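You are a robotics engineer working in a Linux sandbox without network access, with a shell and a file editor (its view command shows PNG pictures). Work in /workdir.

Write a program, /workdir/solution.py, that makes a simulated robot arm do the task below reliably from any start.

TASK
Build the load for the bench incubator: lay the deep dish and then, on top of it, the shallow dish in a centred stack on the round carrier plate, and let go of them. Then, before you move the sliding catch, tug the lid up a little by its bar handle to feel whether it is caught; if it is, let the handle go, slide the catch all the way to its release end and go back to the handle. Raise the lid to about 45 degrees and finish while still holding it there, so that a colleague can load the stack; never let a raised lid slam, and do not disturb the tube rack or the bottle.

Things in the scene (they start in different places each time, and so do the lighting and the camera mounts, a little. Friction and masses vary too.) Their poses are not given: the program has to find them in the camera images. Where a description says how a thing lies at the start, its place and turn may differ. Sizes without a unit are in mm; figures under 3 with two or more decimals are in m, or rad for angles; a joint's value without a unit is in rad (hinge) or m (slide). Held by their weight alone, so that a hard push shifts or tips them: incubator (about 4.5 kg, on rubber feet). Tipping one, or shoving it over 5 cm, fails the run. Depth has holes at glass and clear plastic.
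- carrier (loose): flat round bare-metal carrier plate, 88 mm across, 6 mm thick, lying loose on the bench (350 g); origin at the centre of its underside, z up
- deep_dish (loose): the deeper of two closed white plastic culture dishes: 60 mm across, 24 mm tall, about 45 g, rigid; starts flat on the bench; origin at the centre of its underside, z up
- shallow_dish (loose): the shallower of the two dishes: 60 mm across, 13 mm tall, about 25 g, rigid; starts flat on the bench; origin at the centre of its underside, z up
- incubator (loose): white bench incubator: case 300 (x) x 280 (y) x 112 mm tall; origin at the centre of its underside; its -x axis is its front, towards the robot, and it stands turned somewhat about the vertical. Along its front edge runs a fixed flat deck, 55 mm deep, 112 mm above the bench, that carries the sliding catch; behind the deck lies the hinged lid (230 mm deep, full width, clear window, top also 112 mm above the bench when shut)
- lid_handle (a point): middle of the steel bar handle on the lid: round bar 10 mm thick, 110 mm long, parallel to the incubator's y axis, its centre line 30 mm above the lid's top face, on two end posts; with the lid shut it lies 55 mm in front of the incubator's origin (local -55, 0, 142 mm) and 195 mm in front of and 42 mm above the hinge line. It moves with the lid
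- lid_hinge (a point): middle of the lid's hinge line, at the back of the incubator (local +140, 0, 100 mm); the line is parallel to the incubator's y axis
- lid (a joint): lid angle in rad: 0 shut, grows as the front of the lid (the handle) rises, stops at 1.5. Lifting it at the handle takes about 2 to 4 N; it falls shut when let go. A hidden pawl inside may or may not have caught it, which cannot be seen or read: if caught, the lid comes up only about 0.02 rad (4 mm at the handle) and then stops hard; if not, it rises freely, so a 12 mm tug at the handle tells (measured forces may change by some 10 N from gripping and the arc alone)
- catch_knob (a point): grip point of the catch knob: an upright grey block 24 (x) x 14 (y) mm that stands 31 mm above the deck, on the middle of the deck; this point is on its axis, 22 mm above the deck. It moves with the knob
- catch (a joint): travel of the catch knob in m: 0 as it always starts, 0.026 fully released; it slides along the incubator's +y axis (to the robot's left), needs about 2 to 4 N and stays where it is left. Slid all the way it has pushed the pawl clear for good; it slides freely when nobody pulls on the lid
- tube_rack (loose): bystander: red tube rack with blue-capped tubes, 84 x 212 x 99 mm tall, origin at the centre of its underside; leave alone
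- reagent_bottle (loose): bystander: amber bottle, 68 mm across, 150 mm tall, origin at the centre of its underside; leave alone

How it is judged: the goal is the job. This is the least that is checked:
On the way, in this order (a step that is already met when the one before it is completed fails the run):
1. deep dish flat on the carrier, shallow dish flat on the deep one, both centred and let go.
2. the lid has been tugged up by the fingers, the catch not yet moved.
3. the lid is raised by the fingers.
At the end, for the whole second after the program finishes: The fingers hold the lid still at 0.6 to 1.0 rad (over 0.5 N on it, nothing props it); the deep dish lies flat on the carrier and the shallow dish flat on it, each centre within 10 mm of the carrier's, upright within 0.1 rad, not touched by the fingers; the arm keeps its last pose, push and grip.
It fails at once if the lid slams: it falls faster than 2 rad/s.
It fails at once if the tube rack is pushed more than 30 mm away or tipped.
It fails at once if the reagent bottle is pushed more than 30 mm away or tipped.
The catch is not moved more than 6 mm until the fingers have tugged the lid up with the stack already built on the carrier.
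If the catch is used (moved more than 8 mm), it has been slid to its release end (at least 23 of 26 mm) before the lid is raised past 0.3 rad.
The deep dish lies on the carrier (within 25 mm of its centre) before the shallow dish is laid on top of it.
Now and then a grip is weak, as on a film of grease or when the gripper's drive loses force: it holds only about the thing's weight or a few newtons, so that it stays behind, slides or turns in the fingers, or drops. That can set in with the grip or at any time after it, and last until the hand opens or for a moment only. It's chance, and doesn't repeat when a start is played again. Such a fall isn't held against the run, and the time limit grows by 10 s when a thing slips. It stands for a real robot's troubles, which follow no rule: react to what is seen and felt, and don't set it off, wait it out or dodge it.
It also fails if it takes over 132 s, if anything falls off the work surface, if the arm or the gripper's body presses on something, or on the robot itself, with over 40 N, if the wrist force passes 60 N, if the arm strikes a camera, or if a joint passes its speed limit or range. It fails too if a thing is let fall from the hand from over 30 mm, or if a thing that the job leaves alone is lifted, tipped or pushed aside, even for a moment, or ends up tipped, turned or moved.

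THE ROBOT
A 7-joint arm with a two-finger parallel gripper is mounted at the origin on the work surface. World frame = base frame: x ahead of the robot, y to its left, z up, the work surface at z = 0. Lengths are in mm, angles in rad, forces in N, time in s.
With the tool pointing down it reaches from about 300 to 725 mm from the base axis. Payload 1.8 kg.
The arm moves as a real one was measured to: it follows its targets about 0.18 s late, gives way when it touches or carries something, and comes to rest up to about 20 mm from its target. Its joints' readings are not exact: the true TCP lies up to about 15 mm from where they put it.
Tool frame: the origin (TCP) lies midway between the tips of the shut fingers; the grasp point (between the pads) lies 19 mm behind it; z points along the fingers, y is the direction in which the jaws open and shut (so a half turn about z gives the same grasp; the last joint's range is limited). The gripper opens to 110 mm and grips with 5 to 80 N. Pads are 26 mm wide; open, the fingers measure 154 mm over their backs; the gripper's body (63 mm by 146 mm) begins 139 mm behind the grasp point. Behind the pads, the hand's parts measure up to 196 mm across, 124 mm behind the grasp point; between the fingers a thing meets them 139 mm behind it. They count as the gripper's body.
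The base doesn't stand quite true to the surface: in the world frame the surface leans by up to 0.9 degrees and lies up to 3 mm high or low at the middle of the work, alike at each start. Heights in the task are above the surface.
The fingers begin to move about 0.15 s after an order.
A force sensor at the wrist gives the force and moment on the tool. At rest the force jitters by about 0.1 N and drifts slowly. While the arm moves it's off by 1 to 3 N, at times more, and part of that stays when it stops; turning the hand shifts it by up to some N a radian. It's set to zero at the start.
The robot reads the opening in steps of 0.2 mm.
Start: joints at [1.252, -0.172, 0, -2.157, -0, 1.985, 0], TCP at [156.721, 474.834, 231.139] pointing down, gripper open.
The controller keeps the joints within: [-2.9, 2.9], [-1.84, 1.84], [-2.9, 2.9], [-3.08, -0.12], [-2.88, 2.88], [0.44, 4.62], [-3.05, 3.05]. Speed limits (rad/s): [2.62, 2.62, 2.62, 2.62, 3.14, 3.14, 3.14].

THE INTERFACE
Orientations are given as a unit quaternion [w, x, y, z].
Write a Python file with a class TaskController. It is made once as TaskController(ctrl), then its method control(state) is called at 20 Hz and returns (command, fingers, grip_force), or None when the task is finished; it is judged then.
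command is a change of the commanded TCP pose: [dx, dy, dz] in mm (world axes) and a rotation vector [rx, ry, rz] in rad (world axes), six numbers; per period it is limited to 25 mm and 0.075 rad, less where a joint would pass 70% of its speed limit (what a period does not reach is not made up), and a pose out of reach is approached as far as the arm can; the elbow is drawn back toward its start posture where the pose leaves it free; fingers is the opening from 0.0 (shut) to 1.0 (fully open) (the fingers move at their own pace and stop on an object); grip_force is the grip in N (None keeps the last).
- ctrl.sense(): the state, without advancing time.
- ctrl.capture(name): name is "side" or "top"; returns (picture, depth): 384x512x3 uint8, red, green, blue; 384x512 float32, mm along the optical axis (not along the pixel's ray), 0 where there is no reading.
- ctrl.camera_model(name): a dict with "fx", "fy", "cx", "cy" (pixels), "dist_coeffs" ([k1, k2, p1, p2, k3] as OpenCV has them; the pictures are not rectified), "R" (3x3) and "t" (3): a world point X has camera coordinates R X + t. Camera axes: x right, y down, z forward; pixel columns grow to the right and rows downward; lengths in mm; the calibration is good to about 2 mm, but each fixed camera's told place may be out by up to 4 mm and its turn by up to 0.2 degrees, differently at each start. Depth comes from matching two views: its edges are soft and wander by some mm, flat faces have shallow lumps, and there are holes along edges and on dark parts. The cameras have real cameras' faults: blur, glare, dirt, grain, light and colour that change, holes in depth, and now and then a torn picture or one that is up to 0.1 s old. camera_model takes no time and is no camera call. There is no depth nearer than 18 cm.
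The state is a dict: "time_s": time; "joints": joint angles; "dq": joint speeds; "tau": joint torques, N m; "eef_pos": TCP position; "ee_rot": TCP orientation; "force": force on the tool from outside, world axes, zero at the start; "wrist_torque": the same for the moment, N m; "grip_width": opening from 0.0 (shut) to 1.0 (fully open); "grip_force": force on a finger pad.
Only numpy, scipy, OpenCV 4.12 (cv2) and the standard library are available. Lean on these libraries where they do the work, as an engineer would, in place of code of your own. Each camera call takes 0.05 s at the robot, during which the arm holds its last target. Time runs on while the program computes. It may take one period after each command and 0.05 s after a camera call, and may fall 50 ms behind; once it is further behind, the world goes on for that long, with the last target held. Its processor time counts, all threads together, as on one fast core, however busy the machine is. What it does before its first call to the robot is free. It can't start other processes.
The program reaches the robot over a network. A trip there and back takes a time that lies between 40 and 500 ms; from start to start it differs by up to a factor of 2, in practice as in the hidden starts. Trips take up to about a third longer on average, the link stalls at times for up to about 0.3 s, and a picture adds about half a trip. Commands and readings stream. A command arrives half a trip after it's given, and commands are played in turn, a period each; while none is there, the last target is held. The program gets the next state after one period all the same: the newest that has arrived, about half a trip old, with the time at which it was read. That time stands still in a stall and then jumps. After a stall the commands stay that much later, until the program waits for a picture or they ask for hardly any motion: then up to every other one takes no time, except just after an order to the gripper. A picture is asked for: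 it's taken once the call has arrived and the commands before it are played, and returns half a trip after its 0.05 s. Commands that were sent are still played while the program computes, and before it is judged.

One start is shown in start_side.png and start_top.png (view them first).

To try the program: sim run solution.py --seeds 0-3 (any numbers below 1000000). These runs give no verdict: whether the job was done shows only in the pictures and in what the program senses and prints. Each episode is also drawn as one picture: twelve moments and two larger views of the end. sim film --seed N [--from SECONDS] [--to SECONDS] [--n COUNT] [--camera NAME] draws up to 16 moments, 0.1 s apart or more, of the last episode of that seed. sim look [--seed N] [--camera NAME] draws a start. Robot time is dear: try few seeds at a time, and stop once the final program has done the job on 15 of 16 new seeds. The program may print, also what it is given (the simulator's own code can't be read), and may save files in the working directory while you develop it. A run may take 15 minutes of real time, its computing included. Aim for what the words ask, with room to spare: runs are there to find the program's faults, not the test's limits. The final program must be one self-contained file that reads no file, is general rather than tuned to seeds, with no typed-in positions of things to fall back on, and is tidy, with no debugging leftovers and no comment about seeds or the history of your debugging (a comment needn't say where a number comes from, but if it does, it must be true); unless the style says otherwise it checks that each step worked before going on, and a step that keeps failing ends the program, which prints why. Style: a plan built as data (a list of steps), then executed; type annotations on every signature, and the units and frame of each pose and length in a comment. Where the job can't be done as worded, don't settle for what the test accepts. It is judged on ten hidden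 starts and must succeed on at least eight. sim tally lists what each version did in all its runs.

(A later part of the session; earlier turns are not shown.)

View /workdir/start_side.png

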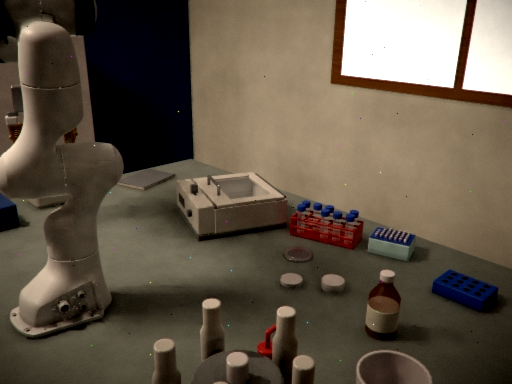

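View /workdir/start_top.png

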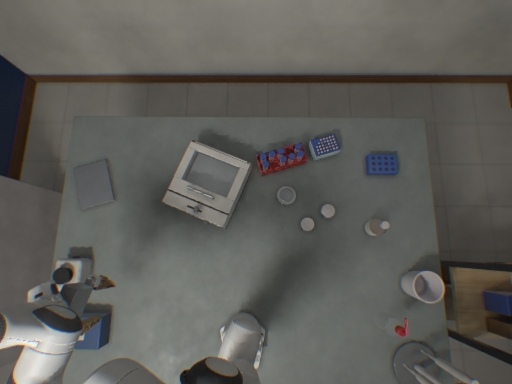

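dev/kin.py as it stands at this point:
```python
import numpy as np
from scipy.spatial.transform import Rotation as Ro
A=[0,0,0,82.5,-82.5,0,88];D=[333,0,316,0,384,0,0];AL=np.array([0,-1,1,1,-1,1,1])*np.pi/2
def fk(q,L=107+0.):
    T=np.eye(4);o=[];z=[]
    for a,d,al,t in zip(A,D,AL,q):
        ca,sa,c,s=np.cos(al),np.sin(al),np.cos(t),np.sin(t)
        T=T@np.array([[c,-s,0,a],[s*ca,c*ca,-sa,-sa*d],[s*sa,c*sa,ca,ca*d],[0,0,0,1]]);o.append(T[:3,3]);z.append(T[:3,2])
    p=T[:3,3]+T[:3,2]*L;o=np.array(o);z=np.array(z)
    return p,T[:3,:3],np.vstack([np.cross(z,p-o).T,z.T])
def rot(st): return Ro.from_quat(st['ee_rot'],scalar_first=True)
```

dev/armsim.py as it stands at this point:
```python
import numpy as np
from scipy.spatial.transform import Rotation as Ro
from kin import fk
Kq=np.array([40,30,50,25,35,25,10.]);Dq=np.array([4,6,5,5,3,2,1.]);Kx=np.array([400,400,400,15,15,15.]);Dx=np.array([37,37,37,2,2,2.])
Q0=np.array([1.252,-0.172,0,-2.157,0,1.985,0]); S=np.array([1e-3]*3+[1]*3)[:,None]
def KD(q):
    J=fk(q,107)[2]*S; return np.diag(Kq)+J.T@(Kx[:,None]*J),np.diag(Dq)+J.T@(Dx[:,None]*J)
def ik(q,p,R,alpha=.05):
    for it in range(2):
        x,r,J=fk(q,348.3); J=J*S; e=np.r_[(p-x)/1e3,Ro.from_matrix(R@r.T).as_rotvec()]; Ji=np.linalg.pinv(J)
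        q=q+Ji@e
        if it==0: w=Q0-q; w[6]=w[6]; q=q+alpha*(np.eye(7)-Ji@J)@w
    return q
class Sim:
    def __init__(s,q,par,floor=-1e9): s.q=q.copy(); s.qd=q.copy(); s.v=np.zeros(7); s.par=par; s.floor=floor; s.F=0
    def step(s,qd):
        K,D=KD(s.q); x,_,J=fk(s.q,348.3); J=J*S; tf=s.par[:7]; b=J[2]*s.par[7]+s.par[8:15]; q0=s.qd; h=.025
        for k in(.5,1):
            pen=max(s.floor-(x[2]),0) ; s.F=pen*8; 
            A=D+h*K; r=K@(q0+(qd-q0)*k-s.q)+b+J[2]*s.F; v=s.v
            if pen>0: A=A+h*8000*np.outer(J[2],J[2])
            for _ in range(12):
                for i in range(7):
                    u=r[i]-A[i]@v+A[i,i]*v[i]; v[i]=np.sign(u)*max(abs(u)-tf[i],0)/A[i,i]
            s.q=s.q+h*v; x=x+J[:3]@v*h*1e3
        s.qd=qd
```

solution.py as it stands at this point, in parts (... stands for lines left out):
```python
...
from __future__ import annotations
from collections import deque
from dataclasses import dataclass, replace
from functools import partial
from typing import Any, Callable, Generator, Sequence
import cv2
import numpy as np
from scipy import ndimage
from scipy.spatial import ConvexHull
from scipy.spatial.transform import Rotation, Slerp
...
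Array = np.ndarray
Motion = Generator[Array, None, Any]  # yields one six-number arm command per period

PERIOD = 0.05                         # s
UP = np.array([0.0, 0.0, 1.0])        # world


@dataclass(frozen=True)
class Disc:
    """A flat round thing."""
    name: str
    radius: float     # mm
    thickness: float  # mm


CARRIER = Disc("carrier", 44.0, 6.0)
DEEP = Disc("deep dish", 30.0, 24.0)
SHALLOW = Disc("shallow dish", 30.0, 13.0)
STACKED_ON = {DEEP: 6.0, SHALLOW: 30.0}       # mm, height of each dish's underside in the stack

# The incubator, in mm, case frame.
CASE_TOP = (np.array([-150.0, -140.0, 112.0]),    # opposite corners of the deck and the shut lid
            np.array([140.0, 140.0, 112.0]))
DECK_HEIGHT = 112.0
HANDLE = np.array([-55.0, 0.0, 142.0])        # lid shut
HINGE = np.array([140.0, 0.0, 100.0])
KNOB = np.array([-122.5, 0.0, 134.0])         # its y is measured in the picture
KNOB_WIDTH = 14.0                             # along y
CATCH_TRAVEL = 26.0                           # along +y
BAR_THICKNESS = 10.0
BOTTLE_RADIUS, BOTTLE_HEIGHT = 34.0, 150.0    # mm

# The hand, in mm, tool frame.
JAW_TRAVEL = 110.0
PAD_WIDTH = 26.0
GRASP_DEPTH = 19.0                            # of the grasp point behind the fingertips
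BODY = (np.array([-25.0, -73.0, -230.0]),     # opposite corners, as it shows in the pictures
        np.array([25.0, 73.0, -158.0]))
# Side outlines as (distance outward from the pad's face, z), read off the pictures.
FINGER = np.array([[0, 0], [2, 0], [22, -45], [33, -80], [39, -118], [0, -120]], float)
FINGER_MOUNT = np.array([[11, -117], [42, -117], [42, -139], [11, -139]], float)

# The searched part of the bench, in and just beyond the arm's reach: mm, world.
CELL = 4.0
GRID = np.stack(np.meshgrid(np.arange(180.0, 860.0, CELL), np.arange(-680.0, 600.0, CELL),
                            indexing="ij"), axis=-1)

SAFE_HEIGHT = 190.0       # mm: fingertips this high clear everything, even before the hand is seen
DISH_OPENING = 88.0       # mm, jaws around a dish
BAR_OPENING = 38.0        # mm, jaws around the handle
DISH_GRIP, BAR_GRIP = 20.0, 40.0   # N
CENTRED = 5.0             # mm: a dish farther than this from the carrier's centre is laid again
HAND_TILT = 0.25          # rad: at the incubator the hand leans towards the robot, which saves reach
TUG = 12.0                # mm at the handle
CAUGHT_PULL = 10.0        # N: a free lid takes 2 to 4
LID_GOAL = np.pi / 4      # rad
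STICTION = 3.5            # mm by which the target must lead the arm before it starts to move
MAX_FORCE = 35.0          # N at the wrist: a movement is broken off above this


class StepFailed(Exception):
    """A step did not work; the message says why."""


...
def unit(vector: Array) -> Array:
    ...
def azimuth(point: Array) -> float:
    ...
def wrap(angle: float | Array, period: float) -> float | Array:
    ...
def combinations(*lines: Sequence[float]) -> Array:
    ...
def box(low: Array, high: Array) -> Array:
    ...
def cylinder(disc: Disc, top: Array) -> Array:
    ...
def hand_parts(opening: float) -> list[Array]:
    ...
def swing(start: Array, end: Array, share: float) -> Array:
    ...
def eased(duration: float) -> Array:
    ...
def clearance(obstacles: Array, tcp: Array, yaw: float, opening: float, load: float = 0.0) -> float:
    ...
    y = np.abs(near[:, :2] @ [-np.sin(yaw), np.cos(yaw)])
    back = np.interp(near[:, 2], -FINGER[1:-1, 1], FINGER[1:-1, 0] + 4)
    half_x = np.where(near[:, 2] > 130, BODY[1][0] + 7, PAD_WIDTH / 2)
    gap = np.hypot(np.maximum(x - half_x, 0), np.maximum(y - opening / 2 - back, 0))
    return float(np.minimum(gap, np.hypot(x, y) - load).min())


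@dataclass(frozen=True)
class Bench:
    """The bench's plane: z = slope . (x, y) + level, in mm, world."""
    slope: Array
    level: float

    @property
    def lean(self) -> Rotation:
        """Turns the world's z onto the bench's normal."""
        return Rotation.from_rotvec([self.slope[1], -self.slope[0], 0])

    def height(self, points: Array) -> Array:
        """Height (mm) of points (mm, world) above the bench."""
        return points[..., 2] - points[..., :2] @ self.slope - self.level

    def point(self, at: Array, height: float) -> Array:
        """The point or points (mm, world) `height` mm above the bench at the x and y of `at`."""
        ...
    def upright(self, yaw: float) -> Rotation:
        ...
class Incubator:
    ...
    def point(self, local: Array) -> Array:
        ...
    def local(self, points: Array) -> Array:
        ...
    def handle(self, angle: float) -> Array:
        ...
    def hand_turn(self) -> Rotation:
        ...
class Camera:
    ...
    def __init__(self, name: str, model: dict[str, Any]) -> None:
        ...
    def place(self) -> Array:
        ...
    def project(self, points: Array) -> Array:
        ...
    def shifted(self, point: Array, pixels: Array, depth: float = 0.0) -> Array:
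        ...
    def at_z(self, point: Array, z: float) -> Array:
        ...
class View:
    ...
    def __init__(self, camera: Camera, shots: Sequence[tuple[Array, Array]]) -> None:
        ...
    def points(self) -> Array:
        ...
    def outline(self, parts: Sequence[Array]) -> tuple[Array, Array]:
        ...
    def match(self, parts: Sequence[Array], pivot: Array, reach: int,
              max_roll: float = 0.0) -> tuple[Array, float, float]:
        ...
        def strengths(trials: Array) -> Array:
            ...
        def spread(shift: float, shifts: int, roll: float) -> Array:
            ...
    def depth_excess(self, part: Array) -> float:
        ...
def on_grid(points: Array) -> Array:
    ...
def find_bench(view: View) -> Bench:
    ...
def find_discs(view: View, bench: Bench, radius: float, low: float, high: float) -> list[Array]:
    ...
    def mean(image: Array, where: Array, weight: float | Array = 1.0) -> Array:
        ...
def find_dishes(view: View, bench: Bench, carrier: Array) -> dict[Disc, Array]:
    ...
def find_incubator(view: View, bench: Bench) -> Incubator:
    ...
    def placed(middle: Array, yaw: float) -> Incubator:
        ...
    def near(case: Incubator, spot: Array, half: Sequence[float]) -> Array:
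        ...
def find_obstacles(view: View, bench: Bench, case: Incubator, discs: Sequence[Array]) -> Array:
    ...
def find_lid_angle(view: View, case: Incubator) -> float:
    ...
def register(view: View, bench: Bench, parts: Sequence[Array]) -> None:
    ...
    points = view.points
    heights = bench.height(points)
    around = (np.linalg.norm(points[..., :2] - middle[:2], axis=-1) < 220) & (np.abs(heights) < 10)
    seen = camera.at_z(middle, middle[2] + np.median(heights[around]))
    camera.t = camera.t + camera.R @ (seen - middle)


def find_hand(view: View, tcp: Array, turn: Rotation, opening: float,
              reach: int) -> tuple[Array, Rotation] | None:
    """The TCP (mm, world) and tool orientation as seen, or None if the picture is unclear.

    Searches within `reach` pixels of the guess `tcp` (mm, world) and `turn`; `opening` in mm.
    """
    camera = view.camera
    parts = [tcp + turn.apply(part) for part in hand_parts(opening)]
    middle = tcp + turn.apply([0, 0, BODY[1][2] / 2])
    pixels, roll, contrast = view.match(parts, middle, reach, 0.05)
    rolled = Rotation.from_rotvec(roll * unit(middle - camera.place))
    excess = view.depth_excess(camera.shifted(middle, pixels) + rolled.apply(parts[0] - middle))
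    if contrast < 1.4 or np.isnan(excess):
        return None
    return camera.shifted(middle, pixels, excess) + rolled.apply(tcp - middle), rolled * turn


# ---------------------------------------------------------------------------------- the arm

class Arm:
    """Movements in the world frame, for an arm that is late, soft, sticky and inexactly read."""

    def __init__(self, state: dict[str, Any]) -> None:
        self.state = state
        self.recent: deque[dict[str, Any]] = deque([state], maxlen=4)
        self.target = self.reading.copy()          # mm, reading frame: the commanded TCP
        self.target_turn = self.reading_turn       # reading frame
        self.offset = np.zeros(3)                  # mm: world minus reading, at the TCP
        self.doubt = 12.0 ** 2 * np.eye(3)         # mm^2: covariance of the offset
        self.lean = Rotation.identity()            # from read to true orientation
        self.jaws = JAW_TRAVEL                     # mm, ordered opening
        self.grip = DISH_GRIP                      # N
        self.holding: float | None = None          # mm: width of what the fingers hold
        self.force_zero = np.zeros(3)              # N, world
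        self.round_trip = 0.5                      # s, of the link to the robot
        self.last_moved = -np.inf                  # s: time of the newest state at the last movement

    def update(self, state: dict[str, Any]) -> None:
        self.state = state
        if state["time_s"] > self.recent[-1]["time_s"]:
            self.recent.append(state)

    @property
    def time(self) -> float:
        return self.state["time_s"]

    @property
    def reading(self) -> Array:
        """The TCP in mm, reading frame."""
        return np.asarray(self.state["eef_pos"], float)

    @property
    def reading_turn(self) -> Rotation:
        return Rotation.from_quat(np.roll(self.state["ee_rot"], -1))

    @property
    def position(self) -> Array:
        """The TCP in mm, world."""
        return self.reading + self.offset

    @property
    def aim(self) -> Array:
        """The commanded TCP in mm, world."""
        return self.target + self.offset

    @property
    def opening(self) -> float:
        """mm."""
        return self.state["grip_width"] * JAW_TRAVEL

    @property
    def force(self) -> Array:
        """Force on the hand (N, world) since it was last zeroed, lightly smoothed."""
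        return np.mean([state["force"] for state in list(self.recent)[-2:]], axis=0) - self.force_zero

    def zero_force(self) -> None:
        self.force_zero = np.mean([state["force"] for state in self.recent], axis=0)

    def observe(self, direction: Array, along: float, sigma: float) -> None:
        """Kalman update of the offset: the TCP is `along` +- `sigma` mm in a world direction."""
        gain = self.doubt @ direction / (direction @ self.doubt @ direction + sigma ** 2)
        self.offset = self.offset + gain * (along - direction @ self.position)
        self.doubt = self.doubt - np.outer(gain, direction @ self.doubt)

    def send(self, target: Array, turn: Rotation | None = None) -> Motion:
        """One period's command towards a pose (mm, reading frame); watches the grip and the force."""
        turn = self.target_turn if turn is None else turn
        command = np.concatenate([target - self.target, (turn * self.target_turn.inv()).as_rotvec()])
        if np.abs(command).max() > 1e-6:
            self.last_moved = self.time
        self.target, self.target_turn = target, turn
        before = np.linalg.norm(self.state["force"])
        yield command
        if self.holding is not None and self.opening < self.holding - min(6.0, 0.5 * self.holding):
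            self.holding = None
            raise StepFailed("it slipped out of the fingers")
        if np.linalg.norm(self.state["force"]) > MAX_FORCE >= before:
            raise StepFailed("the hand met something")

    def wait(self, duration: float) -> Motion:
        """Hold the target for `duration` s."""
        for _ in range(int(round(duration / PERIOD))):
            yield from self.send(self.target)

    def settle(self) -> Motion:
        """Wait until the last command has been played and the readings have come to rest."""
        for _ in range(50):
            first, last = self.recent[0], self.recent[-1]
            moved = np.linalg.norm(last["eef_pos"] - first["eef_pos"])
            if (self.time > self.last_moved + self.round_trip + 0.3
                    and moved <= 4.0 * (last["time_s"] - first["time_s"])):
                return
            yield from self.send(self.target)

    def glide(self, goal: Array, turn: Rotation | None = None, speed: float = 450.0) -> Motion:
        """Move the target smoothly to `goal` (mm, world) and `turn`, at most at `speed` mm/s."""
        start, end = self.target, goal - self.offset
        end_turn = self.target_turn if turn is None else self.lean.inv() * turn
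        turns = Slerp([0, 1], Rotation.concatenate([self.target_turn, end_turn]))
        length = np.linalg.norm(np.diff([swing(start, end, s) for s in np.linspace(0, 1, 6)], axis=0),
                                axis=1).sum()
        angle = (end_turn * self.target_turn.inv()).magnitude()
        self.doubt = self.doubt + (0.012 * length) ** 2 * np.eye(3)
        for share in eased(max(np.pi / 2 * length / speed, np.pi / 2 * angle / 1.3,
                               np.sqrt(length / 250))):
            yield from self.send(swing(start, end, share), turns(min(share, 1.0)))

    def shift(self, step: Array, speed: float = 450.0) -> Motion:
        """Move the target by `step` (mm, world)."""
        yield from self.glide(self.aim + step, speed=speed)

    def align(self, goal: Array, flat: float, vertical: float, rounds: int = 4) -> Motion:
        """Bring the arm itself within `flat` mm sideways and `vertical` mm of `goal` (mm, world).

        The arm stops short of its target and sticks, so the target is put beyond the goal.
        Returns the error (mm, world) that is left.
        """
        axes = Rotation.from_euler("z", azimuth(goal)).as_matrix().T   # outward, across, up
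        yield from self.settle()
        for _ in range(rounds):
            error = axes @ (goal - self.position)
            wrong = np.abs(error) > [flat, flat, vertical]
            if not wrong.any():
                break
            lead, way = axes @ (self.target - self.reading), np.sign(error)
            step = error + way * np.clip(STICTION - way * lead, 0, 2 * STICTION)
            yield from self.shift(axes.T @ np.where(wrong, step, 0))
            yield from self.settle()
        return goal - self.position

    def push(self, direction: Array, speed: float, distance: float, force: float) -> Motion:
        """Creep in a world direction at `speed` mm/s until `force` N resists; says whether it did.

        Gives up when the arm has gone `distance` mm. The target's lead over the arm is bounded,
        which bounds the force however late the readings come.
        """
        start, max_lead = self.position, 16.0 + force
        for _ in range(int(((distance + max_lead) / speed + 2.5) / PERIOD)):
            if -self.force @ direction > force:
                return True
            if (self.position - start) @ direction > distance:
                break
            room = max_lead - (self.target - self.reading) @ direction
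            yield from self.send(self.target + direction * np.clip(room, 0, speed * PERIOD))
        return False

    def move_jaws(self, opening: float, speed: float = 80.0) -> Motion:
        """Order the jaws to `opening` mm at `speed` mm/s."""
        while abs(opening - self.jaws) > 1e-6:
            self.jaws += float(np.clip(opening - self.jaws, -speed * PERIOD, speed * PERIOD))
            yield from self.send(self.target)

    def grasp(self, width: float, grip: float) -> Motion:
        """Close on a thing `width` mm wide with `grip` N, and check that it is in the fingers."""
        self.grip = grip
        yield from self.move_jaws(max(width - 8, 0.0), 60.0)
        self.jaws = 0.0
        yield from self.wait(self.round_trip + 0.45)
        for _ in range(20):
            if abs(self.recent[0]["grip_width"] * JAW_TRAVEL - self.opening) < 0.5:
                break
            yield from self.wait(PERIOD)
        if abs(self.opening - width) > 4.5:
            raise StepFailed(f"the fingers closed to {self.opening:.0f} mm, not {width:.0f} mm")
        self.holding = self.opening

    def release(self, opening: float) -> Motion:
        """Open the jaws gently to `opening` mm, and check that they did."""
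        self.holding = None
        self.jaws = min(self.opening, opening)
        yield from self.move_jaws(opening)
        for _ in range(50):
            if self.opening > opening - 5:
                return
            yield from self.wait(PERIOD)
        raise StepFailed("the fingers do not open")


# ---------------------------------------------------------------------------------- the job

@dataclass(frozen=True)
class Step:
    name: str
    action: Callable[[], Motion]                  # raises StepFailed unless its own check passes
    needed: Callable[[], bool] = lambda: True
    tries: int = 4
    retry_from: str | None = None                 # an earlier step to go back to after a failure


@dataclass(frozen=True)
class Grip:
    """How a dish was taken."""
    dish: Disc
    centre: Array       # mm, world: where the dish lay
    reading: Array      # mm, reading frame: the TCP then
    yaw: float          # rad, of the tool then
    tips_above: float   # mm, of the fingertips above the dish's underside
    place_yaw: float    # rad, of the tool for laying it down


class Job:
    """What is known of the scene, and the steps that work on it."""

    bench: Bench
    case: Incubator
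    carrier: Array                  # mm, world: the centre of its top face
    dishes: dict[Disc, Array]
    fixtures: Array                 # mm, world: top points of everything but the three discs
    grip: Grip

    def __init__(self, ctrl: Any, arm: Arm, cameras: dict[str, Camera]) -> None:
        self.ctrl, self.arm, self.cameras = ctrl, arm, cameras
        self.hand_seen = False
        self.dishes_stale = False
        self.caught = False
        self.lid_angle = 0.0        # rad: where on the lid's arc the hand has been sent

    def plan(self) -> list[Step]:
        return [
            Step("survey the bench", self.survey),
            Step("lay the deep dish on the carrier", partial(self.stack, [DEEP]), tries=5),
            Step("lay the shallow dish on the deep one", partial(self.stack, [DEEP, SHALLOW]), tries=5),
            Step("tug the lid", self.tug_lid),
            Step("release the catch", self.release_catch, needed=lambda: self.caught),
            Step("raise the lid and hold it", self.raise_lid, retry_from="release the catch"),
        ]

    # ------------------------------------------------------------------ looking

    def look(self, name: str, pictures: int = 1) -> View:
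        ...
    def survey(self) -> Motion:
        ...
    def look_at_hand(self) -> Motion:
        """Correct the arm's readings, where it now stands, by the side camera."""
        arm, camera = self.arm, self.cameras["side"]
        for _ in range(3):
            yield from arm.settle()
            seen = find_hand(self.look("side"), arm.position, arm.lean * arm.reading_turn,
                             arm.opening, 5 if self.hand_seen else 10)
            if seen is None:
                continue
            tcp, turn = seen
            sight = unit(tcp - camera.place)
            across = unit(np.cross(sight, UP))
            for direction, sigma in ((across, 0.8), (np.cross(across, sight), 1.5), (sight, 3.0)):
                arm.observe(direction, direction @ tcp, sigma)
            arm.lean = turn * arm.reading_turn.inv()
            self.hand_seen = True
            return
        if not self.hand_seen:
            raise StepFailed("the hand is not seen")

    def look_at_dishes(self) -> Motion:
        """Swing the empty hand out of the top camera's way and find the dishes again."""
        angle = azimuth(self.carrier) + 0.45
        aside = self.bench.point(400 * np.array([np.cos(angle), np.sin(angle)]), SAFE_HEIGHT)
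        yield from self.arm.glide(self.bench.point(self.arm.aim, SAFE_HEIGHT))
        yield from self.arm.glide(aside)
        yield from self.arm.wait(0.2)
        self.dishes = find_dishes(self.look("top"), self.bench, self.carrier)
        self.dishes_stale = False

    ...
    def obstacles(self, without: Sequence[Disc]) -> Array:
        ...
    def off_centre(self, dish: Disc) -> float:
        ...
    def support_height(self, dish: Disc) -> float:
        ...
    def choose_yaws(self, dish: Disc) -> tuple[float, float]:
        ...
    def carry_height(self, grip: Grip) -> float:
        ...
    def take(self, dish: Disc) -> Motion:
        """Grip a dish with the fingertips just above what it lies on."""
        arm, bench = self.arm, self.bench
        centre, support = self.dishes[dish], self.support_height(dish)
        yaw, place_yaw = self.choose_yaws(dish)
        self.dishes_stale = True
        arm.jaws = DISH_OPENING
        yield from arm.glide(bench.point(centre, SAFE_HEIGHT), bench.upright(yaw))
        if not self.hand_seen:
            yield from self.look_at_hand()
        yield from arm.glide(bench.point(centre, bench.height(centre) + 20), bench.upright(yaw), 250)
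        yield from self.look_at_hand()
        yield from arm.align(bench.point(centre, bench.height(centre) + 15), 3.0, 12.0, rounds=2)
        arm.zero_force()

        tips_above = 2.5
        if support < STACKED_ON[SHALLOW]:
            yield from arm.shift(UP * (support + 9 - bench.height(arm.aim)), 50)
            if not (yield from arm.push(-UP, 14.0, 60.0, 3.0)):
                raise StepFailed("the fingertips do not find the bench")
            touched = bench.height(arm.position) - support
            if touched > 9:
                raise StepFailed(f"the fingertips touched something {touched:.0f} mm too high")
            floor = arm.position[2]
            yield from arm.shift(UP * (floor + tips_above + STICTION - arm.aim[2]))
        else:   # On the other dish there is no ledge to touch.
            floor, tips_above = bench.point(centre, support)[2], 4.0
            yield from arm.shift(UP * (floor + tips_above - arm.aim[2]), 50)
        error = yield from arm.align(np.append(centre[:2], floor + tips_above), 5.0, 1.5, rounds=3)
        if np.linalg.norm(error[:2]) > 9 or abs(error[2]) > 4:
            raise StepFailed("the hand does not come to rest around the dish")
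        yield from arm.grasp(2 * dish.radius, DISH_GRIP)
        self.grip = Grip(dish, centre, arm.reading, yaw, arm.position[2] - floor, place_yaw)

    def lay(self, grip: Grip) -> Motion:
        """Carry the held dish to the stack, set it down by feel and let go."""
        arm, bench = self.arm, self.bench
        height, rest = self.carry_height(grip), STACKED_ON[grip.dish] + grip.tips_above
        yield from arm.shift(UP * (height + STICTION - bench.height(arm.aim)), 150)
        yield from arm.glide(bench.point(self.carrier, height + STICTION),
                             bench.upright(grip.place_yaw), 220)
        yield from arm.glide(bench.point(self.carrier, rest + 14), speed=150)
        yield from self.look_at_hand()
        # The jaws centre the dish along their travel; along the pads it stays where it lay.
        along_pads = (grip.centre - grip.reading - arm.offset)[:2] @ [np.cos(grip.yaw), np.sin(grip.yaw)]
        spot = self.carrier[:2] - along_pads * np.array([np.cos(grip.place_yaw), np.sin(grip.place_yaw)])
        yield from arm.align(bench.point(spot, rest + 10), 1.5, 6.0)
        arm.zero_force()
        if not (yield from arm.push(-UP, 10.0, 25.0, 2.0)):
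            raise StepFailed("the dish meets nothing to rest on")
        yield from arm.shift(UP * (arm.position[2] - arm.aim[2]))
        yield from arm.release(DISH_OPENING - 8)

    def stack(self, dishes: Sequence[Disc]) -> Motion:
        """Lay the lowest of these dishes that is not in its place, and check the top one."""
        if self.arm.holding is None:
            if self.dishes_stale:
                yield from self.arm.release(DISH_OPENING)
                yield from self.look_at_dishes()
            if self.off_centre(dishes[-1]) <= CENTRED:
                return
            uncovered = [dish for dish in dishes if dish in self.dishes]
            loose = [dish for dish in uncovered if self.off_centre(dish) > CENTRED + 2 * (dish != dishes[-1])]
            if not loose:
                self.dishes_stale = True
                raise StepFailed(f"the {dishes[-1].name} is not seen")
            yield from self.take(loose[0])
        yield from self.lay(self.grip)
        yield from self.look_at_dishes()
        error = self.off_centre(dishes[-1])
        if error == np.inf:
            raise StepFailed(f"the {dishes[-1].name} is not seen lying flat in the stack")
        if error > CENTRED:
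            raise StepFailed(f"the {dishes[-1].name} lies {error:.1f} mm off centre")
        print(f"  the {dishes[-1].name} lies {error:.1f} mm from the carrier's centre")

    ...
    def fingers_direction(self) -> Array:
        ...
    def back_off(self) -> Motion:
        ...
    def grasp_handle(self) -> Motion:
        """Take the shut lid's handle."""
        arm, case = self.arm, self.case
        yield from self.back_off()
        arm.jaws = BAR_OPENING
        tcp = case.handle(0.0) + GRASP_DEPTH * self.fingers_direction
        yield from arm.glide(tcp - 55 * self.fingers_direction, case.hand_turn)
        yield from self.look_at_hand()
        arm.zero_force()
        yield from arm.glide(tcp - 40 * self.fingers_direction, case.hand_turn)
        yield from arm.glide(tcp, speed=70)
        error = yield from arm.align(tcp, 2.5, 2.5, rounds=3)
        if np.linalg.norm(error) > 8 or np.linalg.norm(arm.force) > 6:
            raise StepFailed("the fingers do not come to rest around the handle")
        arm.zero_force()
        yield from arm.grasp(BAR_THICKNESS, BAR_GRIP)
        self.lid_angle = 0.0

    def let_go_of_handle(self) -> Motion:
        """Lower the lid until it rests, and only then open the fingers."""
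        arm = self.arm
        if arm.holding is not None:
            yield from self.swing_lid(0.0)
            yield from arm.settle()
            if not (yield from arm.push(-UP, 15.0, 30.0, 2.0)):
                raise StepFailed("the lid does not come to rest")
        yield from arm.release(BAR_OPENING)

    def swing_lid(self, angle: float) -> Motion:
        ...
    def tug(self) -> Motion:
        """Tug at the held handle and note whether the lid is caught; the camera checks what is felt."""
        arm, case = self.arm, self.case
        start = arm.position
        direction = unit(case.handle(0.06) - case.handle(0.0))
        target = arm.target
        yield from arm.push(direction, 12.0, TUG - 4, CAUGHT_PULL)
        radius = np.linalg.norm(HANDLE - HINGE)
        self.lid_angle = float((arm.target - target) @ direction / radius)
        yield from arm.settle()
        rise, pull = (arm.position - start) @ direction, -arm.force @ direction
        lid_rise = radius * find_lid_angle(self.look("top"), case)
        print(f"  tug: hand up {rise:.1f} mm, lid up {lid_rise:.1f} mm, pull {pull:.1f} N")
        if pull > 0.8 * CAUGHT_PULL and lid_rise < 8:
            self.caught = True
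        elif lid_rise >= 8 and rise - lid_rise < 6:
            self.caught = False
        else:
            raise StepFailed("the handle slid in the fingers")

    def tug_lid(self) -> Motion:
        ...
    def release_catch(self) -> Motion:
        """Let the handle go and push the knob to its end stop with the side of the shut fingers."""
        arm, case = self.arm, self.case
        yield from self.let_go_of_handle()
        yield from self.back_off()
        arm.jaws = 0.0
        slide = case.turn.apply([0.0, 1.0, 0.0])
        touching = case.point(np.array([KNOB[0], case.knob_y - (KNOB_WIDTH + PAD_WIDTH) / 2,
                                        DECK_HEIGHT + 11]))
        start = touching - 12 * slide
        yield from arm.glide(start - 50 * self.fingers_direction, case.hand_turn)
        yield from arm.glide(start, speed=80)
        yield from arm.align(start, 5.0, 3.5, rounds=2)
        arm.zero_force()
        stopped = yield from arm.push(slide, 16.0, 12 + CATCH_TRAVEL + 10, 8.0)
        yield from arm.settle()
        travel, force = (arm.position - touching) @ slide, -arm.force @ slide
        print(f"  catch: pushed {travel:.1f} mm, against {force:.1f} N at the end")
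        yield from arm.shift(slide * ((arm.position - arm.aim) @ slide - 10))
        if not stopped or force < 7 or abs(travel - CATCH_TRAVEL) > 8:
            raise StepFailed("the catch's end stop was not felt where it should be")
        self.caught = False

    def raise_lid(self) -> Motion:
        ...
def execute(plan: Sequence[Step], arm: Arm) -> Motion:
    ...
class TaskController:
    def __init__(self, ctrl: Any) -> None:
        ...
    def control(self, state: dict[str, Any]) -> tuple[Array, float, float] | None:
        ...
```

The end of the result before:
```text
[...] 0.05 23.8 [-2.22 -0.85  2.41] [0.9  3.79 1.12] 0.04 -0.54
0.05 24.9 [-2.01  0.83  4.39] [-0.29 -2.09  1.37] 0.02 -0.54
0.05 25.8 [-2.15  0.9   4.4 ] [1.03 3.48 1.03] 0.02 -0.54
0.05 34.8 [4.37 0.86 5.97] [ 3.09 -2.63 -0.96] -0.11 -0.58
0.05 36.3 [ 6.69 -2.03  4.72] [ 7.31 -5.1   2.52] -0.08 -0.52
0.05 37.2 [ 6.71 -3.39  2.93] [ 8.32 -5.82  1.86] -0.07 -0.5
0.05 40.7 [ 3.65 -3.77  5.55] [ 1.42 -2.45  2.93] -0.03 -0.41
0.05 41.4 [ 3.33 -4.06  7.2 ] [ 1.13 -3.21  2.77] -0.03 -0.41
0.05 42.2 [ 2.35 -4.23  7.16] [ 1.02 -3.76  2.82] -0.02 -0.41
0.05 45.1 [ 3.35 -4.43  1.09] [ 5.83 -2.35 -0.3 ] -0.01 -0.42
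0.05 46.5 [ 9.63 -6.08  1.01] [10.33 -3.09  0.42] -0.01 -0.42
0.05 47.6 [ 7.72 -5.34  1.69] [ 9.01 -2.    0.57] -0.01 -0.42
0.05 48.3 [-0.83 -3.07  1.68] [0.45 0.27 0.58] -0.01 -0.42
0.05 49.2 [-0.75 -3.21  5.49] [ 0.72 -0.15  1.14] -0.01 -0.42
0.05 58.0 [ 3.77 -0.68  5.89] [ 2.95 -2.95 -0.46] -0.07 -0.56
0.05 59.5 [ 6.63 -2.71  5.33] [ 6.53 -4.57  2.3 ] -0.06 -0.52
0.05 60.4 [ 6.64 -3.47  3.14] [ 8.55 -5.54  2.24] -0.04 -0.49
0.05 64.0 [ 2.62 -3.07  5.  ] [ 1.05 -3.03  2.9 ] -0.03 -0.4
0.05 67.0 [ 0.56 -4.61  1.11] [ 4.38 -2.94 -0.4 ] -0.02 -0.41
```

```bash
cd /workdir/dev; sed -i 's/w=Q0-q; w\[6\]=w\[6\];/w=np.zeros(7); w[2]=-q[2];/' armsim.py; cat > des.py <<'E'
from armsim import *; import sys
from multiprocessing import Pool
def down(y): return Ro.from_euler('xz',[np.pi,y]).as_matrix()
def trial(a):
    seed,(H,v,kp,ki,ff,vmin,dith)=a; g=np.random.default_rng(seed)
    par=np.r_[np.array([.9,1.05,.75,1,.6,.5,.53])*g.uniform(.8,1.2,7),-1,0,-.7,0,-.6,0,-.15,0]
    spot=np.array([g.uniform(430,640),g.uniform(-170,20),g.choice([8,32])]); st=np.array([g.uniform(380,660),g.uniform(-420,-200),g.choice([60,130])]); R=down(.7)
    q=np.array([-.4,0,0,-2.3,0,2.3,-1.]); 
    for i in range(20): q=ik(q,st,R,.3)
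    s=Sim(q,par); n=int(g.uniform(5,10)); hist=[st]*n; T=st.copy()
    def send(T): s.step(ik(s.qd,T,R)); hist.append(fk(s.q,348.3)[0]); return hist[-n]
    az=np.arctan2(spot[1],spot[0]); rad=np.array([np.cos(az),np.sin(az),0]); F=ff*rad
    a=spot+F; a[2]=max(st[2],spot[2]+H); b=spot+F+[0,0,H]+np.r_[g.normal(0,1.5,2),0]
    for A,B,k in((st,a,28),(a,b,12),(b,b,26)):
        for w in .5-.5*np.cos(np.linspace(0,np.pi,k)): T=A+(B-A)*w; x=send(T)
    I=F[:2].copy(); z=T[2]; t=0
    while hist[-1][2]>spot[2] and t<12:
        e=(spot-x)[:2]; I+=ki*e*.05; h=x[2]-spot[2]
        vv=v if not vmin or np.linalg.norm(e)<1.5+.1*max(h-8,0) else vmin
        z-=vv*.05; T=np.r_[spot[:2]+I+kp*e,z]
        if dith: T=T+np.array([-rad[1],rad[0],0])*dith*(1 if int(round(t/.05))%4<2 else -1)
        x=send(T); t+=.05
    e=hist[-1]-spot; return e@rad,np.cross(rad,e)[2],t
with Pool(4) as P:
  for c in [(20,12,0,0,3.8,0,0),(20,12,0,.9,3.8,0,0),(20,12,.5,.9,3.8,0,0),(20,12,.5,1.3,3.8,0,0),(30,12,.5,1.2,3.8,0,0),(30,12,.3,1,3.8,0,0),(20,12,.5,1.2,3.8,4,0),(25,12,.4,1.1,3.8,5,0),(25,12,.3,.8,3.8,5,3)]:
    r=np.array(P.map(trial,[(i,c) for i in range(60)])); n=np.hypot(r[:,0],r[:,1])
    print(c,'mean',r.mean(0).round(1),'sd',r.std(0).round(1),'p90 %.1f max %.1f'%(np.percentile(n,90),n.max()),flush=True)
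E
OMP_NUM_THREADS=1 python3 des.py
```

```text
(20, 12, 0, 0, 3.8, 0, 0) mean [-3.1 -0.7  2.2] sd [2.1 1.  0.1] p90 7.1 max 9.3
(20, 12, 0, 0.9, 3.8, 0, 0) mean [-0.5 -0.1  2.2] sd [0.8 0.3 0.1] p90 1.7 max 2.8
(20, 12, 0.5, 0.9, 3.8, 0, 0) mean [-0.6 -0.1  2.2] sd [0.7 0.2 0.1] p90 1.5 max 2.2
(20, 12, 0.5, 1.3, 3.8, 0, 0) mean [-0.1 -0.1  2.2] sd [0.5 0.2 0.1] p90 0.9 max 1.3
(30, 12, 0.5, 1.2, 3.8, 0, 0) mean [ 0.2 -0.   3. ] sd [0.4 0.1 0.1] p90 0.7 max 1.2
(30, 12, 0.3, 1, 3.8, 0, 0) mean [ 0. -0.  3.] sd [0.4 0.2 0.1] p90 0.7 max 1.2
(20, 12, 0.5, 1.2, 3.8, 4, 0) mean [ 0.1 -0.1  2.5] sd [0.4 0.2 0.4] p90 0.8 max 1.2
(25, 12, 0.4, 1.1, 3.8, 5, 0) mean [ 0.2 -0.   2.9] sd [0.5 0.2 0.3] p90 0.9 max 1.6
(25, 12, 0.3, 0.8, 3.8, 5, 3) mean [-0.1 -0.1  3.1] sd [0.4 0.5 0.6] p90 0.9 max 1.1
```

```bash
cd /workdir; python3 - <<'E'
s=open('solution.py').read()
def rep(a,b,n=1):
    global s
    assert s.count(a)==n,(a,s.count(a)); s=s.replace(a,b)
def between(a,b,new):
    global s
    i=s.index(a); j=s.index(b,i); s=s[:i]+new+s[j:]
rep('DISH_GRIP, BAR_GRIP = 20.0, 40.0','DISH_GRIP, BAR_GRIP = 20.0, 25.0')
rep('''STICTION = 3.5            # mm by which the target must lead the arm before it starts to move
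''','''SAG = 3.5                 # mm by which the arm stays below and inward of its target
''')
rep('''# The searched part''','''# The arm's links as modified Denavit-Hartenberg rows: a (mm), d (mm), alpha (quarter turns).
LINKS = ((0, 333, 0), (0, 0, -1), (0, 316, 1), (82.5, 0, 1), (-82.5, 384, -1), (0, 0, 1), (88, 0, 1))

# The searched part''')
between('def find_hand(','# ---------------------------------------------------------------------------------- the job','''def find_hand(view: View, tcp: Array, turn: Rotation, opening: float,
              reach: int) -> tuple[Array, float] | None:
    """How the hand is seen to differ from a guess, or None if the picture is unclear.

    Searches within `reach` pixels of `tcp` (mm, world) and `turn`; `opening` in mm. Returns the
    shift (mm, world) of the hand's middle and its roll (rad) about the line of sight.
    """
    camera = view.camera
    parts = [tcp + turn.apply(part) for part in hand_parts(opening)]
    middle = tcp + turn.apply(HAND_MIDDLE)
    pixels, roll, contrast = view.match(parts, middle, reach, 0.05)
    rolled = Rotation.from_rotvec(roll * unit(middle - camera.place))
    excess = view.depth_excess(camera.shifted(middle, pixels) + rolled.apply(parts[0] - middle))
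    if contrast < 1.4 or np.isnan(excess):
        return None
    return camera.shifted(middle, pixels, excess) - middle, roll


# ---------------------------------------------------------------------------------- the arm

class Calibration:
    """Kalman filter for what the readings miss: seven joint offsets (rad) and a shift (mm, world)."""

    def __init__(self) -> None:
        self.errors = np.zeros(10)
        self.covariance = np.diag([0.015] * 7 + [4.0] * 3) ** 2

    @staticmethod
    def effect(joints: Array, point: Array) -> Array:
        """6 x 10: how each error shifts (mm) and turns (rad) the hand at `point` (mm, world)."""
        effect = np.hstack([np.zeros((6, 7)), np.eye(6, 3)])
        origin, frame = np.zeros(3), np.eye(3)
        turns = Rotation.from_euler("XZ", np.column_stack([np.array(LINKS)[:, 2] * np.pi / 2, joints]))
        for i, ((a, d, _), turn) in enumerate(zip(LINKS, turns.as_matrix())):
            origin, frame = origin + a * frame[:, 0], frame @ turn
            origin = origin + d * frame[:, 2]
            effect[:, i] = np.concatenate([np.cross(frame[:, 2], point - origin), frame[:, 2]])
        return effect

    def correction(self, state: dict[str, Any]) -> Array:
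        """True minus read TCP pose in a state: a shift (mm) and a rotation vector (rad), world."""
        return self.effect(state["joints"], state["eef_pos"]) @ self.errors

    def observe(self, rows: Array, surprises: Array, sigmas: Sequence[float]) -> None:
        """Take in measurements of `rows @ errors`, given by how much each exceeds the estimate."""
        self.covariance[7:, 7:] += 0.5 ** 2 * np.eye(3)   # play in the joints, mm
        spread = rows @ self.covariance @ rows.T + np.diag(sigmas) ** 2
        gain = np.linalg.solve(spread, rows @ self.covariance).T
        self.errors = self.errors + gain @ surprises
        self.covariance = self.covariance - gain @ rows @ self.covariance


class Arm:
    """Movements in the world frame, for an arm that is late, soft, sticky and inexactly read."""

    def __init__(self, state: dict[str, Any]) -> None:
        self.state = state
        self.recent: deque[dict[str, Any]] = deque([state], maxlen=4)
        self.calibration = Calibration()
        self.offset = np.zeros(3)                  # mm: world minus reading, at the TCP
        self.lean = Rotation.identity()            # from the read to the true orientation
        self.target = self.reading.copy()          # mm, reading frame: the commanded TCP
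        self.target_turn = self.reading_turn       # reading frame
        self.jaws = JAW_TRAVEL                     # mm, ordered opening
        self.grip = DISH_GRIP                      # N
        self.holding: float | None = None          # mm: opening on what the fingers hold
        self.force_zero = np.zeros(3)              # N, world
        self.round_trip = 0.5                      # s, of the link to the robot
        self.last_moved = -np.inf                  # s: time of the newest state at the last movement

    def update(self, state: dict[str, Any]) -> None:
        self.state = state
        if state["time_s"] > self.recent[-1]["time_s"]:
            self.recent.append(state)
        correction = self.calibration.correction(state)
        self.offset, self.lean = correction[:3], Rotation.from_rotvec(correction[3:])

    @property
    def time(self) -> float:
        return self.state["time_s"]

    @property
    def reading(self) -> Array:
        """The TCP in mm, reading frame."""
        return np.asarray(self.state["eef_pos"], float)

    @property
    def reading_turn(self) -> Rotation:
        return Rotation.from_quat(np.roll(self.state["ee_rot"], -1))

    @property
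    def position(self) -> Array:
        """The TCP in mm, world."""
        return self.reading + self.offset

    @property
    def turn(self) -> Rotation:
        """The tool's orientation, world."""
        return self.lean * self.reading_turn

    @property
    def aim(self) -> Array:
        """The commanded TCP in mm, world."""
        return self.target + self.offset

    @property
    def opening(self) -> float:
        """mm."""
        return self.state["grip_width"] * JAW_TRAVEL

    @property
    def force(self) -> Array:
        """Force on the hand (N, world) since it was last zeroed, lightly smoothed."""
        return np.mean([state["force"] for state in list(self.recent)[-2:]], axis=0) - self.force_zero

    def zero_force(self) -> None:
        self.force_zero = np.mean([state["force"] for state in self.recent], axis=0)

    def observe(self, rows: Array, surprises: Array, sigmas: Sequence[float]) -> None:
        """Improve the calibration; see `Calibration.observe`."""
        self.calibration.observe(rows, surprises, sigmas)
        self.update(self.state)

    def run_on(self, speed: float) -> float:
        """How far (mm) the arm goes on beyond its newest reading when stopped at `speed` mm/s."""
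        return speed * (self.round_trip + 0.2)

    def send(self, target: Array, turn: Rotation | None = None) -> Motion:
        """One period's command towards a pose (mm, reading frame); watches the grip and the force."""
        turn = self.target_turn if turn is None else turn
        command = np.concatenate([target - self.target, (turn * self.target_turn.inv()).as_rotvec()])
        if np.abs(command).max() > 1e-6:
            self.last_moved = self.time
        self.target, self.target_turn = target, turn
        before = np.linalg.norm(self.state["force"])
        yield command
        if self.holding is not None and self.opening < self.holding - min(8.0, 0.7 * self.holding):
            self.holding = None
            raise StepFailed("it slipped out of the fingers")
        if np.linalg.norm(self.state["force"]) > MAX_FORCE >= before:
            raise StepFailed("the hand met something")

    def wait(self, duration: float) -> Motion:
        """Hold the target for `duration` s."""
        for _ in range(int(round(duration / PERIOD))):
            yield from self.send(self.target)

    def settle(self) -> Motion:
        """Wait until the last command has been played and the readings have come to rest."""
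        for _ in range(50):
            first, last = self.recent[0], self.recent[-1]
            moved = np.linalg.norm(last["eef_pos"] - first["eef_pos"])
            if (self.time > self.last_moved + self.round_trip + 0.3
                    and moved <= 4.0 * (last["time_s"] - first["time_s"])):
                return
            yield from self.send(self.target)

    def glide(self, goal: Array, turn: Rotation | None = None, speed: float = 450.0) -> Motion:
        """Move the target smoothly to `goal` (mm, world) and `turn`, at most at `speed` mm/s."""
        start, end = self.target, goal - self.offset
        end_turn = self.target_turn if turn is None else self.lean.inv() * turn
        turns = Slerp([0, 1], Rotation.concatenate([self.target_turn, end_turn]))
        way = [swing(start, end, share) for share in np.linspace(0, 1, 6)]
        length = np.linalg.norm(np.diff(way, axis=0), axis=1).sum()
        angle = (end_turn * self.target_turn.inv()).magnitude()
        for share in eased(max(np.pi / 2 * length / speed, np.pi / 2 * angle / 1.3,
                               np.sqrt(length / 250))):
            yield from self.send(swing(start, end, share), turns(min(share, 1.0)))

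    def shift(self, step: Array, speed: float = 450.0) -> Motion:
        """Move the target by `step` (mm, world)."""
        yield from self.glide(self.aim + step, speed=speed)

    def hover(self, goal: Array, turn: Rotation | None = None, speed: float = 450.0) -> Motion:
        """Glide so that the arm itself, which sags, ends near `goal` (mm, world)."""
        yield from self.glide(goal + SAG * (unit(goal * [1, 1, 0]) + UP), turn, speed)

    def creep(self, direction: Array, speed: float, distance: float, force: float,
              through: Array | None = None) -> Motion:
        """Move in a world direction at `speed` mm/s until `force` N resists; says whether it did.

        Ends otherwise when the readings have gone `distance` mm. The target's lead over the arm is
        bounded, which bounds the force however late the readings come. With `through` (mm, world)
        the arm is steered onto the line through that point: sliding joints can be steered finely,
        resting ones stick.
        """
        start, max_lead = self.position, 18.0 + force
        sideways = np.eye(3) - np.outer(direction, direction)
        trim = sideways @ (SAG * unit(start * [1, 1, 0]))
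        for _ in range(int(((distance + max_lead) / speed + 2.5) / PERIOD)):
            if -self.force @ direction > force:
                return True
            if (self.position - start) @ direction > distance:
                break
            room = max_lead - (self.target - self.reading) @ direction
            step = direction * np.clip(room, 0, speed * PERIOD)
            if through is not None:
                error = sideways @ (through - self.position)
                trim = np.clip(trim + 1.1 * PERIOD * error, -12, 12)
                step = step + np.clip(sideways @ (through - self.aim) + trim + 0.45 * error, -2, 2)
            yield from self.send(self.target + step)
        return False

    def approach(self, goal: Array, direction: Array, speed: float, force: float) -> Motion:
        """Creep to rest at `goal` (mm, world); says whether `force` N stopped the arm before it."""
        distance = (goal - self.position) @ direction - self.run_on(speed)
        return (yield from self.creep(direction, speed, distance, force, goal))

    def move_jaws(self, opening: float, speed: float = 80.0) -> Motion:
        """Order the jaws to `opening` mm at `speed` mm/s."""
        while abs(opening - self.jaws) > 1e-6:
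            self.jaws += float(np.clip(opening - self.jaws, -speed * PERIOD, speed * PERIOD))
            yield from self.send(self.target)

    def grasp(self, width: float, grip: float) -> Motion:
        """Close on a thing `width` mm wide with `grip` N, and check that it is held."""
        self.grip = grip
        yield from self.move_jaws(max(width - 8, 0.0), 60.0)
        self.jaws = 0.0
        for _ in range(40):
            yield from self.wait(PERIOD)
            if (self.state["grip_force"] > 0.7 * grip
                    and abs(self.recent[-2]["grip_width"] * JAW_TRAVEL - self.opening) < 0.5):
                break
        # The fingers bend, so the opening reads a few mm less than the thing's width.
        if not width - 8 < self.opening < width + 4:
            raise StepFailed(f"the fingers closed to {self.opening:.0f} mm, not {width:.0f} mm")
        if self.state["grip_force"] < 0.5 * grip:
            raise StepFailed("the grip is weak")
        self.holding = self.opening

    def release(self, opening: float) -> Motion:
        """Open the jaws gently to `opening` mm, and check that they did."""
        self.holding = None
        self.jaws = min(self.opening, opening)
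        yield from self.move_jaws(opening)
        for _ in range(50):
            if self.opening > opening - 8:
                return
            yield from self.wait(PERIOD)
        raise StepFailed("the fingers do not open")


''')
rep('''# Side outlines as''','''HAND_MIDDLE = np.array([0.0, 0.0, -120.0])
# Side outlines as''')
between('@dataclass(frozen=True)\nclass Grip','class Job','''@dataclass(frozen=True)
class Grip:
    """How a dish was taken."""
    dish: Disc
    centre: Array           # mm, world: where the dish lay
    state: dict[str, Any]   # the robot's, as the fingers closed
    yaw: float              # rad, of the tool then
    tips_above: float       # mm, of the fingertips above the dish's underside
    place_yaw: float        # rad, of the tool for laying it down


''')
rep("        self.hand_seen = False\n","        self.hand_seen = False\n        self.bench_felt = False\n")
between("            seen = find_hand(self.look","            self.hand_seen = True",'''            view = self.look("side")
            seen = find_hand(view, arm.position, arm.turn, arm.opening, 6 if self.hand_seen else 10)
            if seen is None:
                continue
            shift, roll = seen
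            middle, body = arm.position + arm.turn.apply([HAND_MIDDLE, np.mean(BODY, axis=0)])
            sight = unit(middle - camera.place)
            across = unit(np.cross(sight, UP))
            upward = np.cross(across, sight)
            at_middle, at_body = (Calibration.effect(arm.state["joints"], at) for at in (middle, body))
            arm.observe(np.array([across @ at_middle[:3], upward @ at_middle[:3], sight @ at_body[:3],
                                  sight @ at_middle[3:]]),
                        np.array([across @ shift, upward @ shift, sight @ shift, roll]),
                        [0.6, 1.2, 2.5, 0.006])
''')
between("        arm.jaws = DISH_OPENING\n","    def stack(",'''        arm.jaws = DISH_OPENING
        yield from arm.hover(bench.point(centre, SAFE_HEIGHT), bench.upright(yaw))
        if not self.hand_seen:
            yield from self.look_at_hand()
        yield from arm.hover(bench.point(centre, support + 36), bench.upright(yaw), 250)
        yield from self.look_at_hand()
        arm.zero_force()
        # The first time the fingertips go on until they touch, which fixes the hand's true height.
        goal = bench.point(centre, support + (TIPS_ABOVE if self.bench_felt else -20))
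        if (yield from arm.approach(goal, -UP, 15.0, 3.0)):
            too_high = bench.height(arm.position) - support
            if too_high > 9:
                raise StepFailed(f"the fingertips touched something {too_high:.0f} mm too high")
            print(f"  DBG touched at {too_high:.1f}")
            if support < STACKED_ON[SHALLOW]:
                effect = Calibration.effect(arm.state["joints"], arm.position)
                arm.observe(effect[2:3], np.array([0.5 - too_high]), [0.7])
                self.bench_felt = True
            yield from arm.shift(UP * (arm.position[2] + 2 + 2 * SAG - arm.aim[2]))
        elif not self.bench_felt:
            raise StepFailed("the fingertips do not find the bench")
        if np.linalg.norm((arm.position - centre)[:2]) > 8:
            raise StepFailed("the hand does not come down around the dish")
        yield from arm.grasp(2 * dish.radius, DISH_GRIP)
        self.grip = Grip(dish, centre, arm.state, yaw, bench.height(arm.position) - support, place_yaw)
        print("  DBG grip", (arm.position - centre).round(1), round(self.grip.tips_above, 1), arm.opening, np.degrees([yaw, place_yaw]))

    def lay(self, grip: Grip) -> Motion:
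        """Carry the held dish to the stack, set it down by feel and let go."""
        arm, bench = self.arm, self.bench
        height, rest = self.carry_height(grip), STACKED_ON[grip.dish] + grip.tips_above
        yield from arm.shift(UP * (height + SAG - bench.height(arm.aim)), 150)
        yield from arm.hover(bench.point(self.carrier, height), bench.upright(grip.place_yaw), 220)
        for _ in range(3):
            yield from arm.hover(bench.point(self.carrier, rest + 23), speed=150)
            yield from self.look_at_hand()
            # The jaws centre the dish along their travel; along the pads it stays where it lay.
            taken_at = grip.state["eef_pos"] + arm.calibration.correction(grip.state)[:3]
            along_pads = (grip.centre - taken_at) @ heading(grip.yaw)
            spot = self.carrier - along_pads * heading(grip.place_yaw)
            arm.zero_force()
            if not (yield from arm.creep(-UP, 11.0, 40.0, 2.0, spot)):
                raise StepFailed("the dish meets nothing to rest on")
            print("  DBG lay", (arm.position - spot)[:2].round(1), round(bench.height(arm.position) - rest, 1), round(along_pads, 1))
            if np.linalg.norm((arm.position - spot)[:2]) < 3:
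                break
        yield from arm.shift(UP * (arm.position[2] + 1 - arm.aim[2]))
        yield from arm.release(DISH_OPENING - 8)
        self.dbg = arm.position - spot

''')
rep('''        error = self.off_centre(dishes[-1])
''','''        error = self.off_centre(dishes[-1])
        print("  DBG", {d.name: ((p - self.carrier).round(1), (p - self.carrier - self.dbg)[:2].round(1)) for d, p in self.dishes.items()}, (self.arm.calibration.errors * ([1000] * 7 + [1] * 3)).round())
''')
rep('''def wrap(''','''def heading(yaw: float) -> Array:
    """The level unit vector (world) at `yaw` rad."""
    return np.array([np.cos(yaw), np.sin(yaw), 0.0])


def wrap(''')
rep("400 * np.array([np.cos(angle), np.sin(angle)])","400 * heading(angle)")
rep("CENTRED = 5.0 ","TIPS_ABOVE = 3.5          # mm, fingertips above the underside of a dish that they grip\nCENTRED = 5.0 ")
between("        yield from arm.glide(tcp - 55","        arm.zero_force()\n        yield from arm.grasp(BAR",'''        yield from arm.hover(tcp - 60 * self.fingers_direction, case.hand_turn)
        yield from arm.hover(tcp - 42 * self.fingers_direction, case.hand_turn)
        yield from self.look_at_hand()
        arm.zero_force()
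        blocked = yield from arm.approach(tcp, self.fingers_direction, 20.0, 4.0)
        yield from arm.settle()
        print("  DBG handle", case.turn.apply(arm.position - tcp, inverse=True).round(1))
        if blocked or np.linalg.norm(arm.position - tcp) > 8:
            raise StepFailed("the fingers do not come down around the handle")
''')
rep("arm.push(-UP, 15.0, 30.0, 2.0)","arm.creep(-UP, 15.0, 30.0, 2.0)")
rep("arm.push(direction, 12.0, TUG - 4, CAUGHT_PULL)","arm.creep(direction, 10.0, TUG - 3, CAUGHT_PULL)")
between("        yield from arm.glide(start - 50","        stopped =",'''        yield from arm.hover(start - 50 * self.fingers_direction, case.hand_turn)
        yield from arm.settle()
        arm.zero_force()
        if (yield from arm.approach(start, self.fingers_direction, 25.0, 4.0)):
            raise StepFailed("the fingers do not come down beside the knob")
''')
rep("arm.push(slide, 16.0","arm.creep(slide, 16.0")
open('solution.py','w').write(s)
E
cd dev; python3 - <<'E'
import sys; sys.path.insert(0,'..')
from solution import *; from kin import fk
q=np.array([.3,.2,-.1,-2,.1,2.2,.5]); p,R,J=fk(q,348.3); print(abs(Calibration.effect(q,p)[:,:7]-J).max())
E
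cd ..; python3 dev/mk.py; sim run dev/logged.py --seeds 0-1
```

```text
1.7053025658242404e-13
seed 0: ran (61.4 s, 0.54 s of it while the program computed)
  peaks (forces smoothed over 0.04 s; joint_speed as a share of its limit): {'wrist_N': 7.57, 'joint_speed': 0.61}
  printed:
      0.0 s  survey the bench
      0.0 s  lay the deep dish on the carrier
      DBG touched at 1.8
      DBG grip [  2.5  -1.4 -20.7] 3.4 57.23981900452489 [-7.5 -7.5]
      DBG lay [-1.2 -0.2] -0.0 -2.2
      DBG {'shallow dish': (array([-88.3, -60.7,   5.8]), array([-88.9, -59.8])), 'deep dish': (array([ 1.8, -4.1, 23.8]), array([ 1.2, -3.2]))} [ 10.   9.   5.   3.   6. -10.   1.   3.   2.   1.]
      the deep dish lies 4.5 mm from the carrier's centre
     26.1 s  lay the shallow dish on the deep one
      DBG grip [  1.8   0.2 -11.6] 0.4 56.99095022624435 [45. 45.]
      DBG lay [-0.3 -0.3] 0.1 -1.6
      DBG {'shallow dish': (array([ 1.3,  0. , 36.3]), array([0.4, 0.4]))} [ 8. 10.  4.  3. 13. -9.  2.  4.  2.  2.]
      the shallow dish lies 1.3 mm from the carrier's centre
     43.7 s  tug the lid
      DBG handle [-0.  -0.2 -1.5]
      tug: hand up 14.1 mm, lid up 14.1 mm, pull 2.9 N
      the lid is free
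     55.1 s  raise the lid and hold it
      holding the lid at 44 degrees
     59.8 s  done
    log 60458 rt 0.32
seed 1: ran (70.56 s, 0.67 s of it while the program computed)
  peaks (forces smoothed over 0.04 s; joint_speed as a share of its limit): {'wrist_N': 7.47, 'joint_speed': 0.43}
  printed:
      0.0 s  survey the bench
      0.0 s  lay the deep dish on the carrier
      DBG touched at 1.0
      DBG grip [  1.9  -0.8 -22. ] 2.7 57.23981900452489 [37.5 37.5]
      DBG lay [-0.6  0. ] -0.8 -0.5
      DBG {'shallow dish': (array([141.6, -91. ,   3.9]), array([140.6, -90.6])), 'deep dish': (array([ 4. , -0.4, 22.6]), array([ 3., -0.]))} [ 14.   7.   1.  -1.   6. -14.  -4.  -2.   5.  -2.]
      the deep dish lies 4.0 mm from the carrier's centre
     25.9 s  lay the shallow dish on the deep one
      DBG grip [-1.4  1.1 -9.9] 1.9 56.99095022624435 [37.5 37.5]
      DBG lay [-0.1  0.2] -0.8 0.2
      DBG {'shallow dish': (array([-2.9,  7.7, 36. ]), array([-5.7,  9.2]))} [ 10.  10.   6.   2.  11. -15.  -5.  -3.   4.  -2.]
     44.4 s  failed: the shallow dish lies 8.2 mm off centre
     44.4 s  lay the shallow dish on the deep one
      DBG grip [  0.5  -0.1 -10.2] 1.8 55.497737556561084 [45. 45.]
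      DBG lay [-2.9  0.9] -0.2 -0.4
      DBG lay [-1.5  0.3] -3.5 -0.4
      DBG {} [  9.  10.   8.   3.   9. -15.  -6.  -3.   4.  -2.]
     66.1 s  failed: the shallow dish is not seen lying flat in the stack
     66.1 s  lay the shallow dish on the deep one
     66.1 s  failed: the shallow dish is not seen
     66.1 s  lay the shallow dish on the deep one
     67.9 s  failed: the shallow dish is not seen
     67.9 s  lay the shallow dish on the deep one
     69.0 s  failed: the shallow dish is not seen
    Giving up: could not lay the shallow dish on the deep one in 5 tries; last because the shallow dish is not seen.
    log 38394 rt 0.34
seed 0 drawn, picture: /workdir/pics/film_12_0.png
seed 1 drawn, picture: /workdir/pics/film_12_1.png
2 run
```

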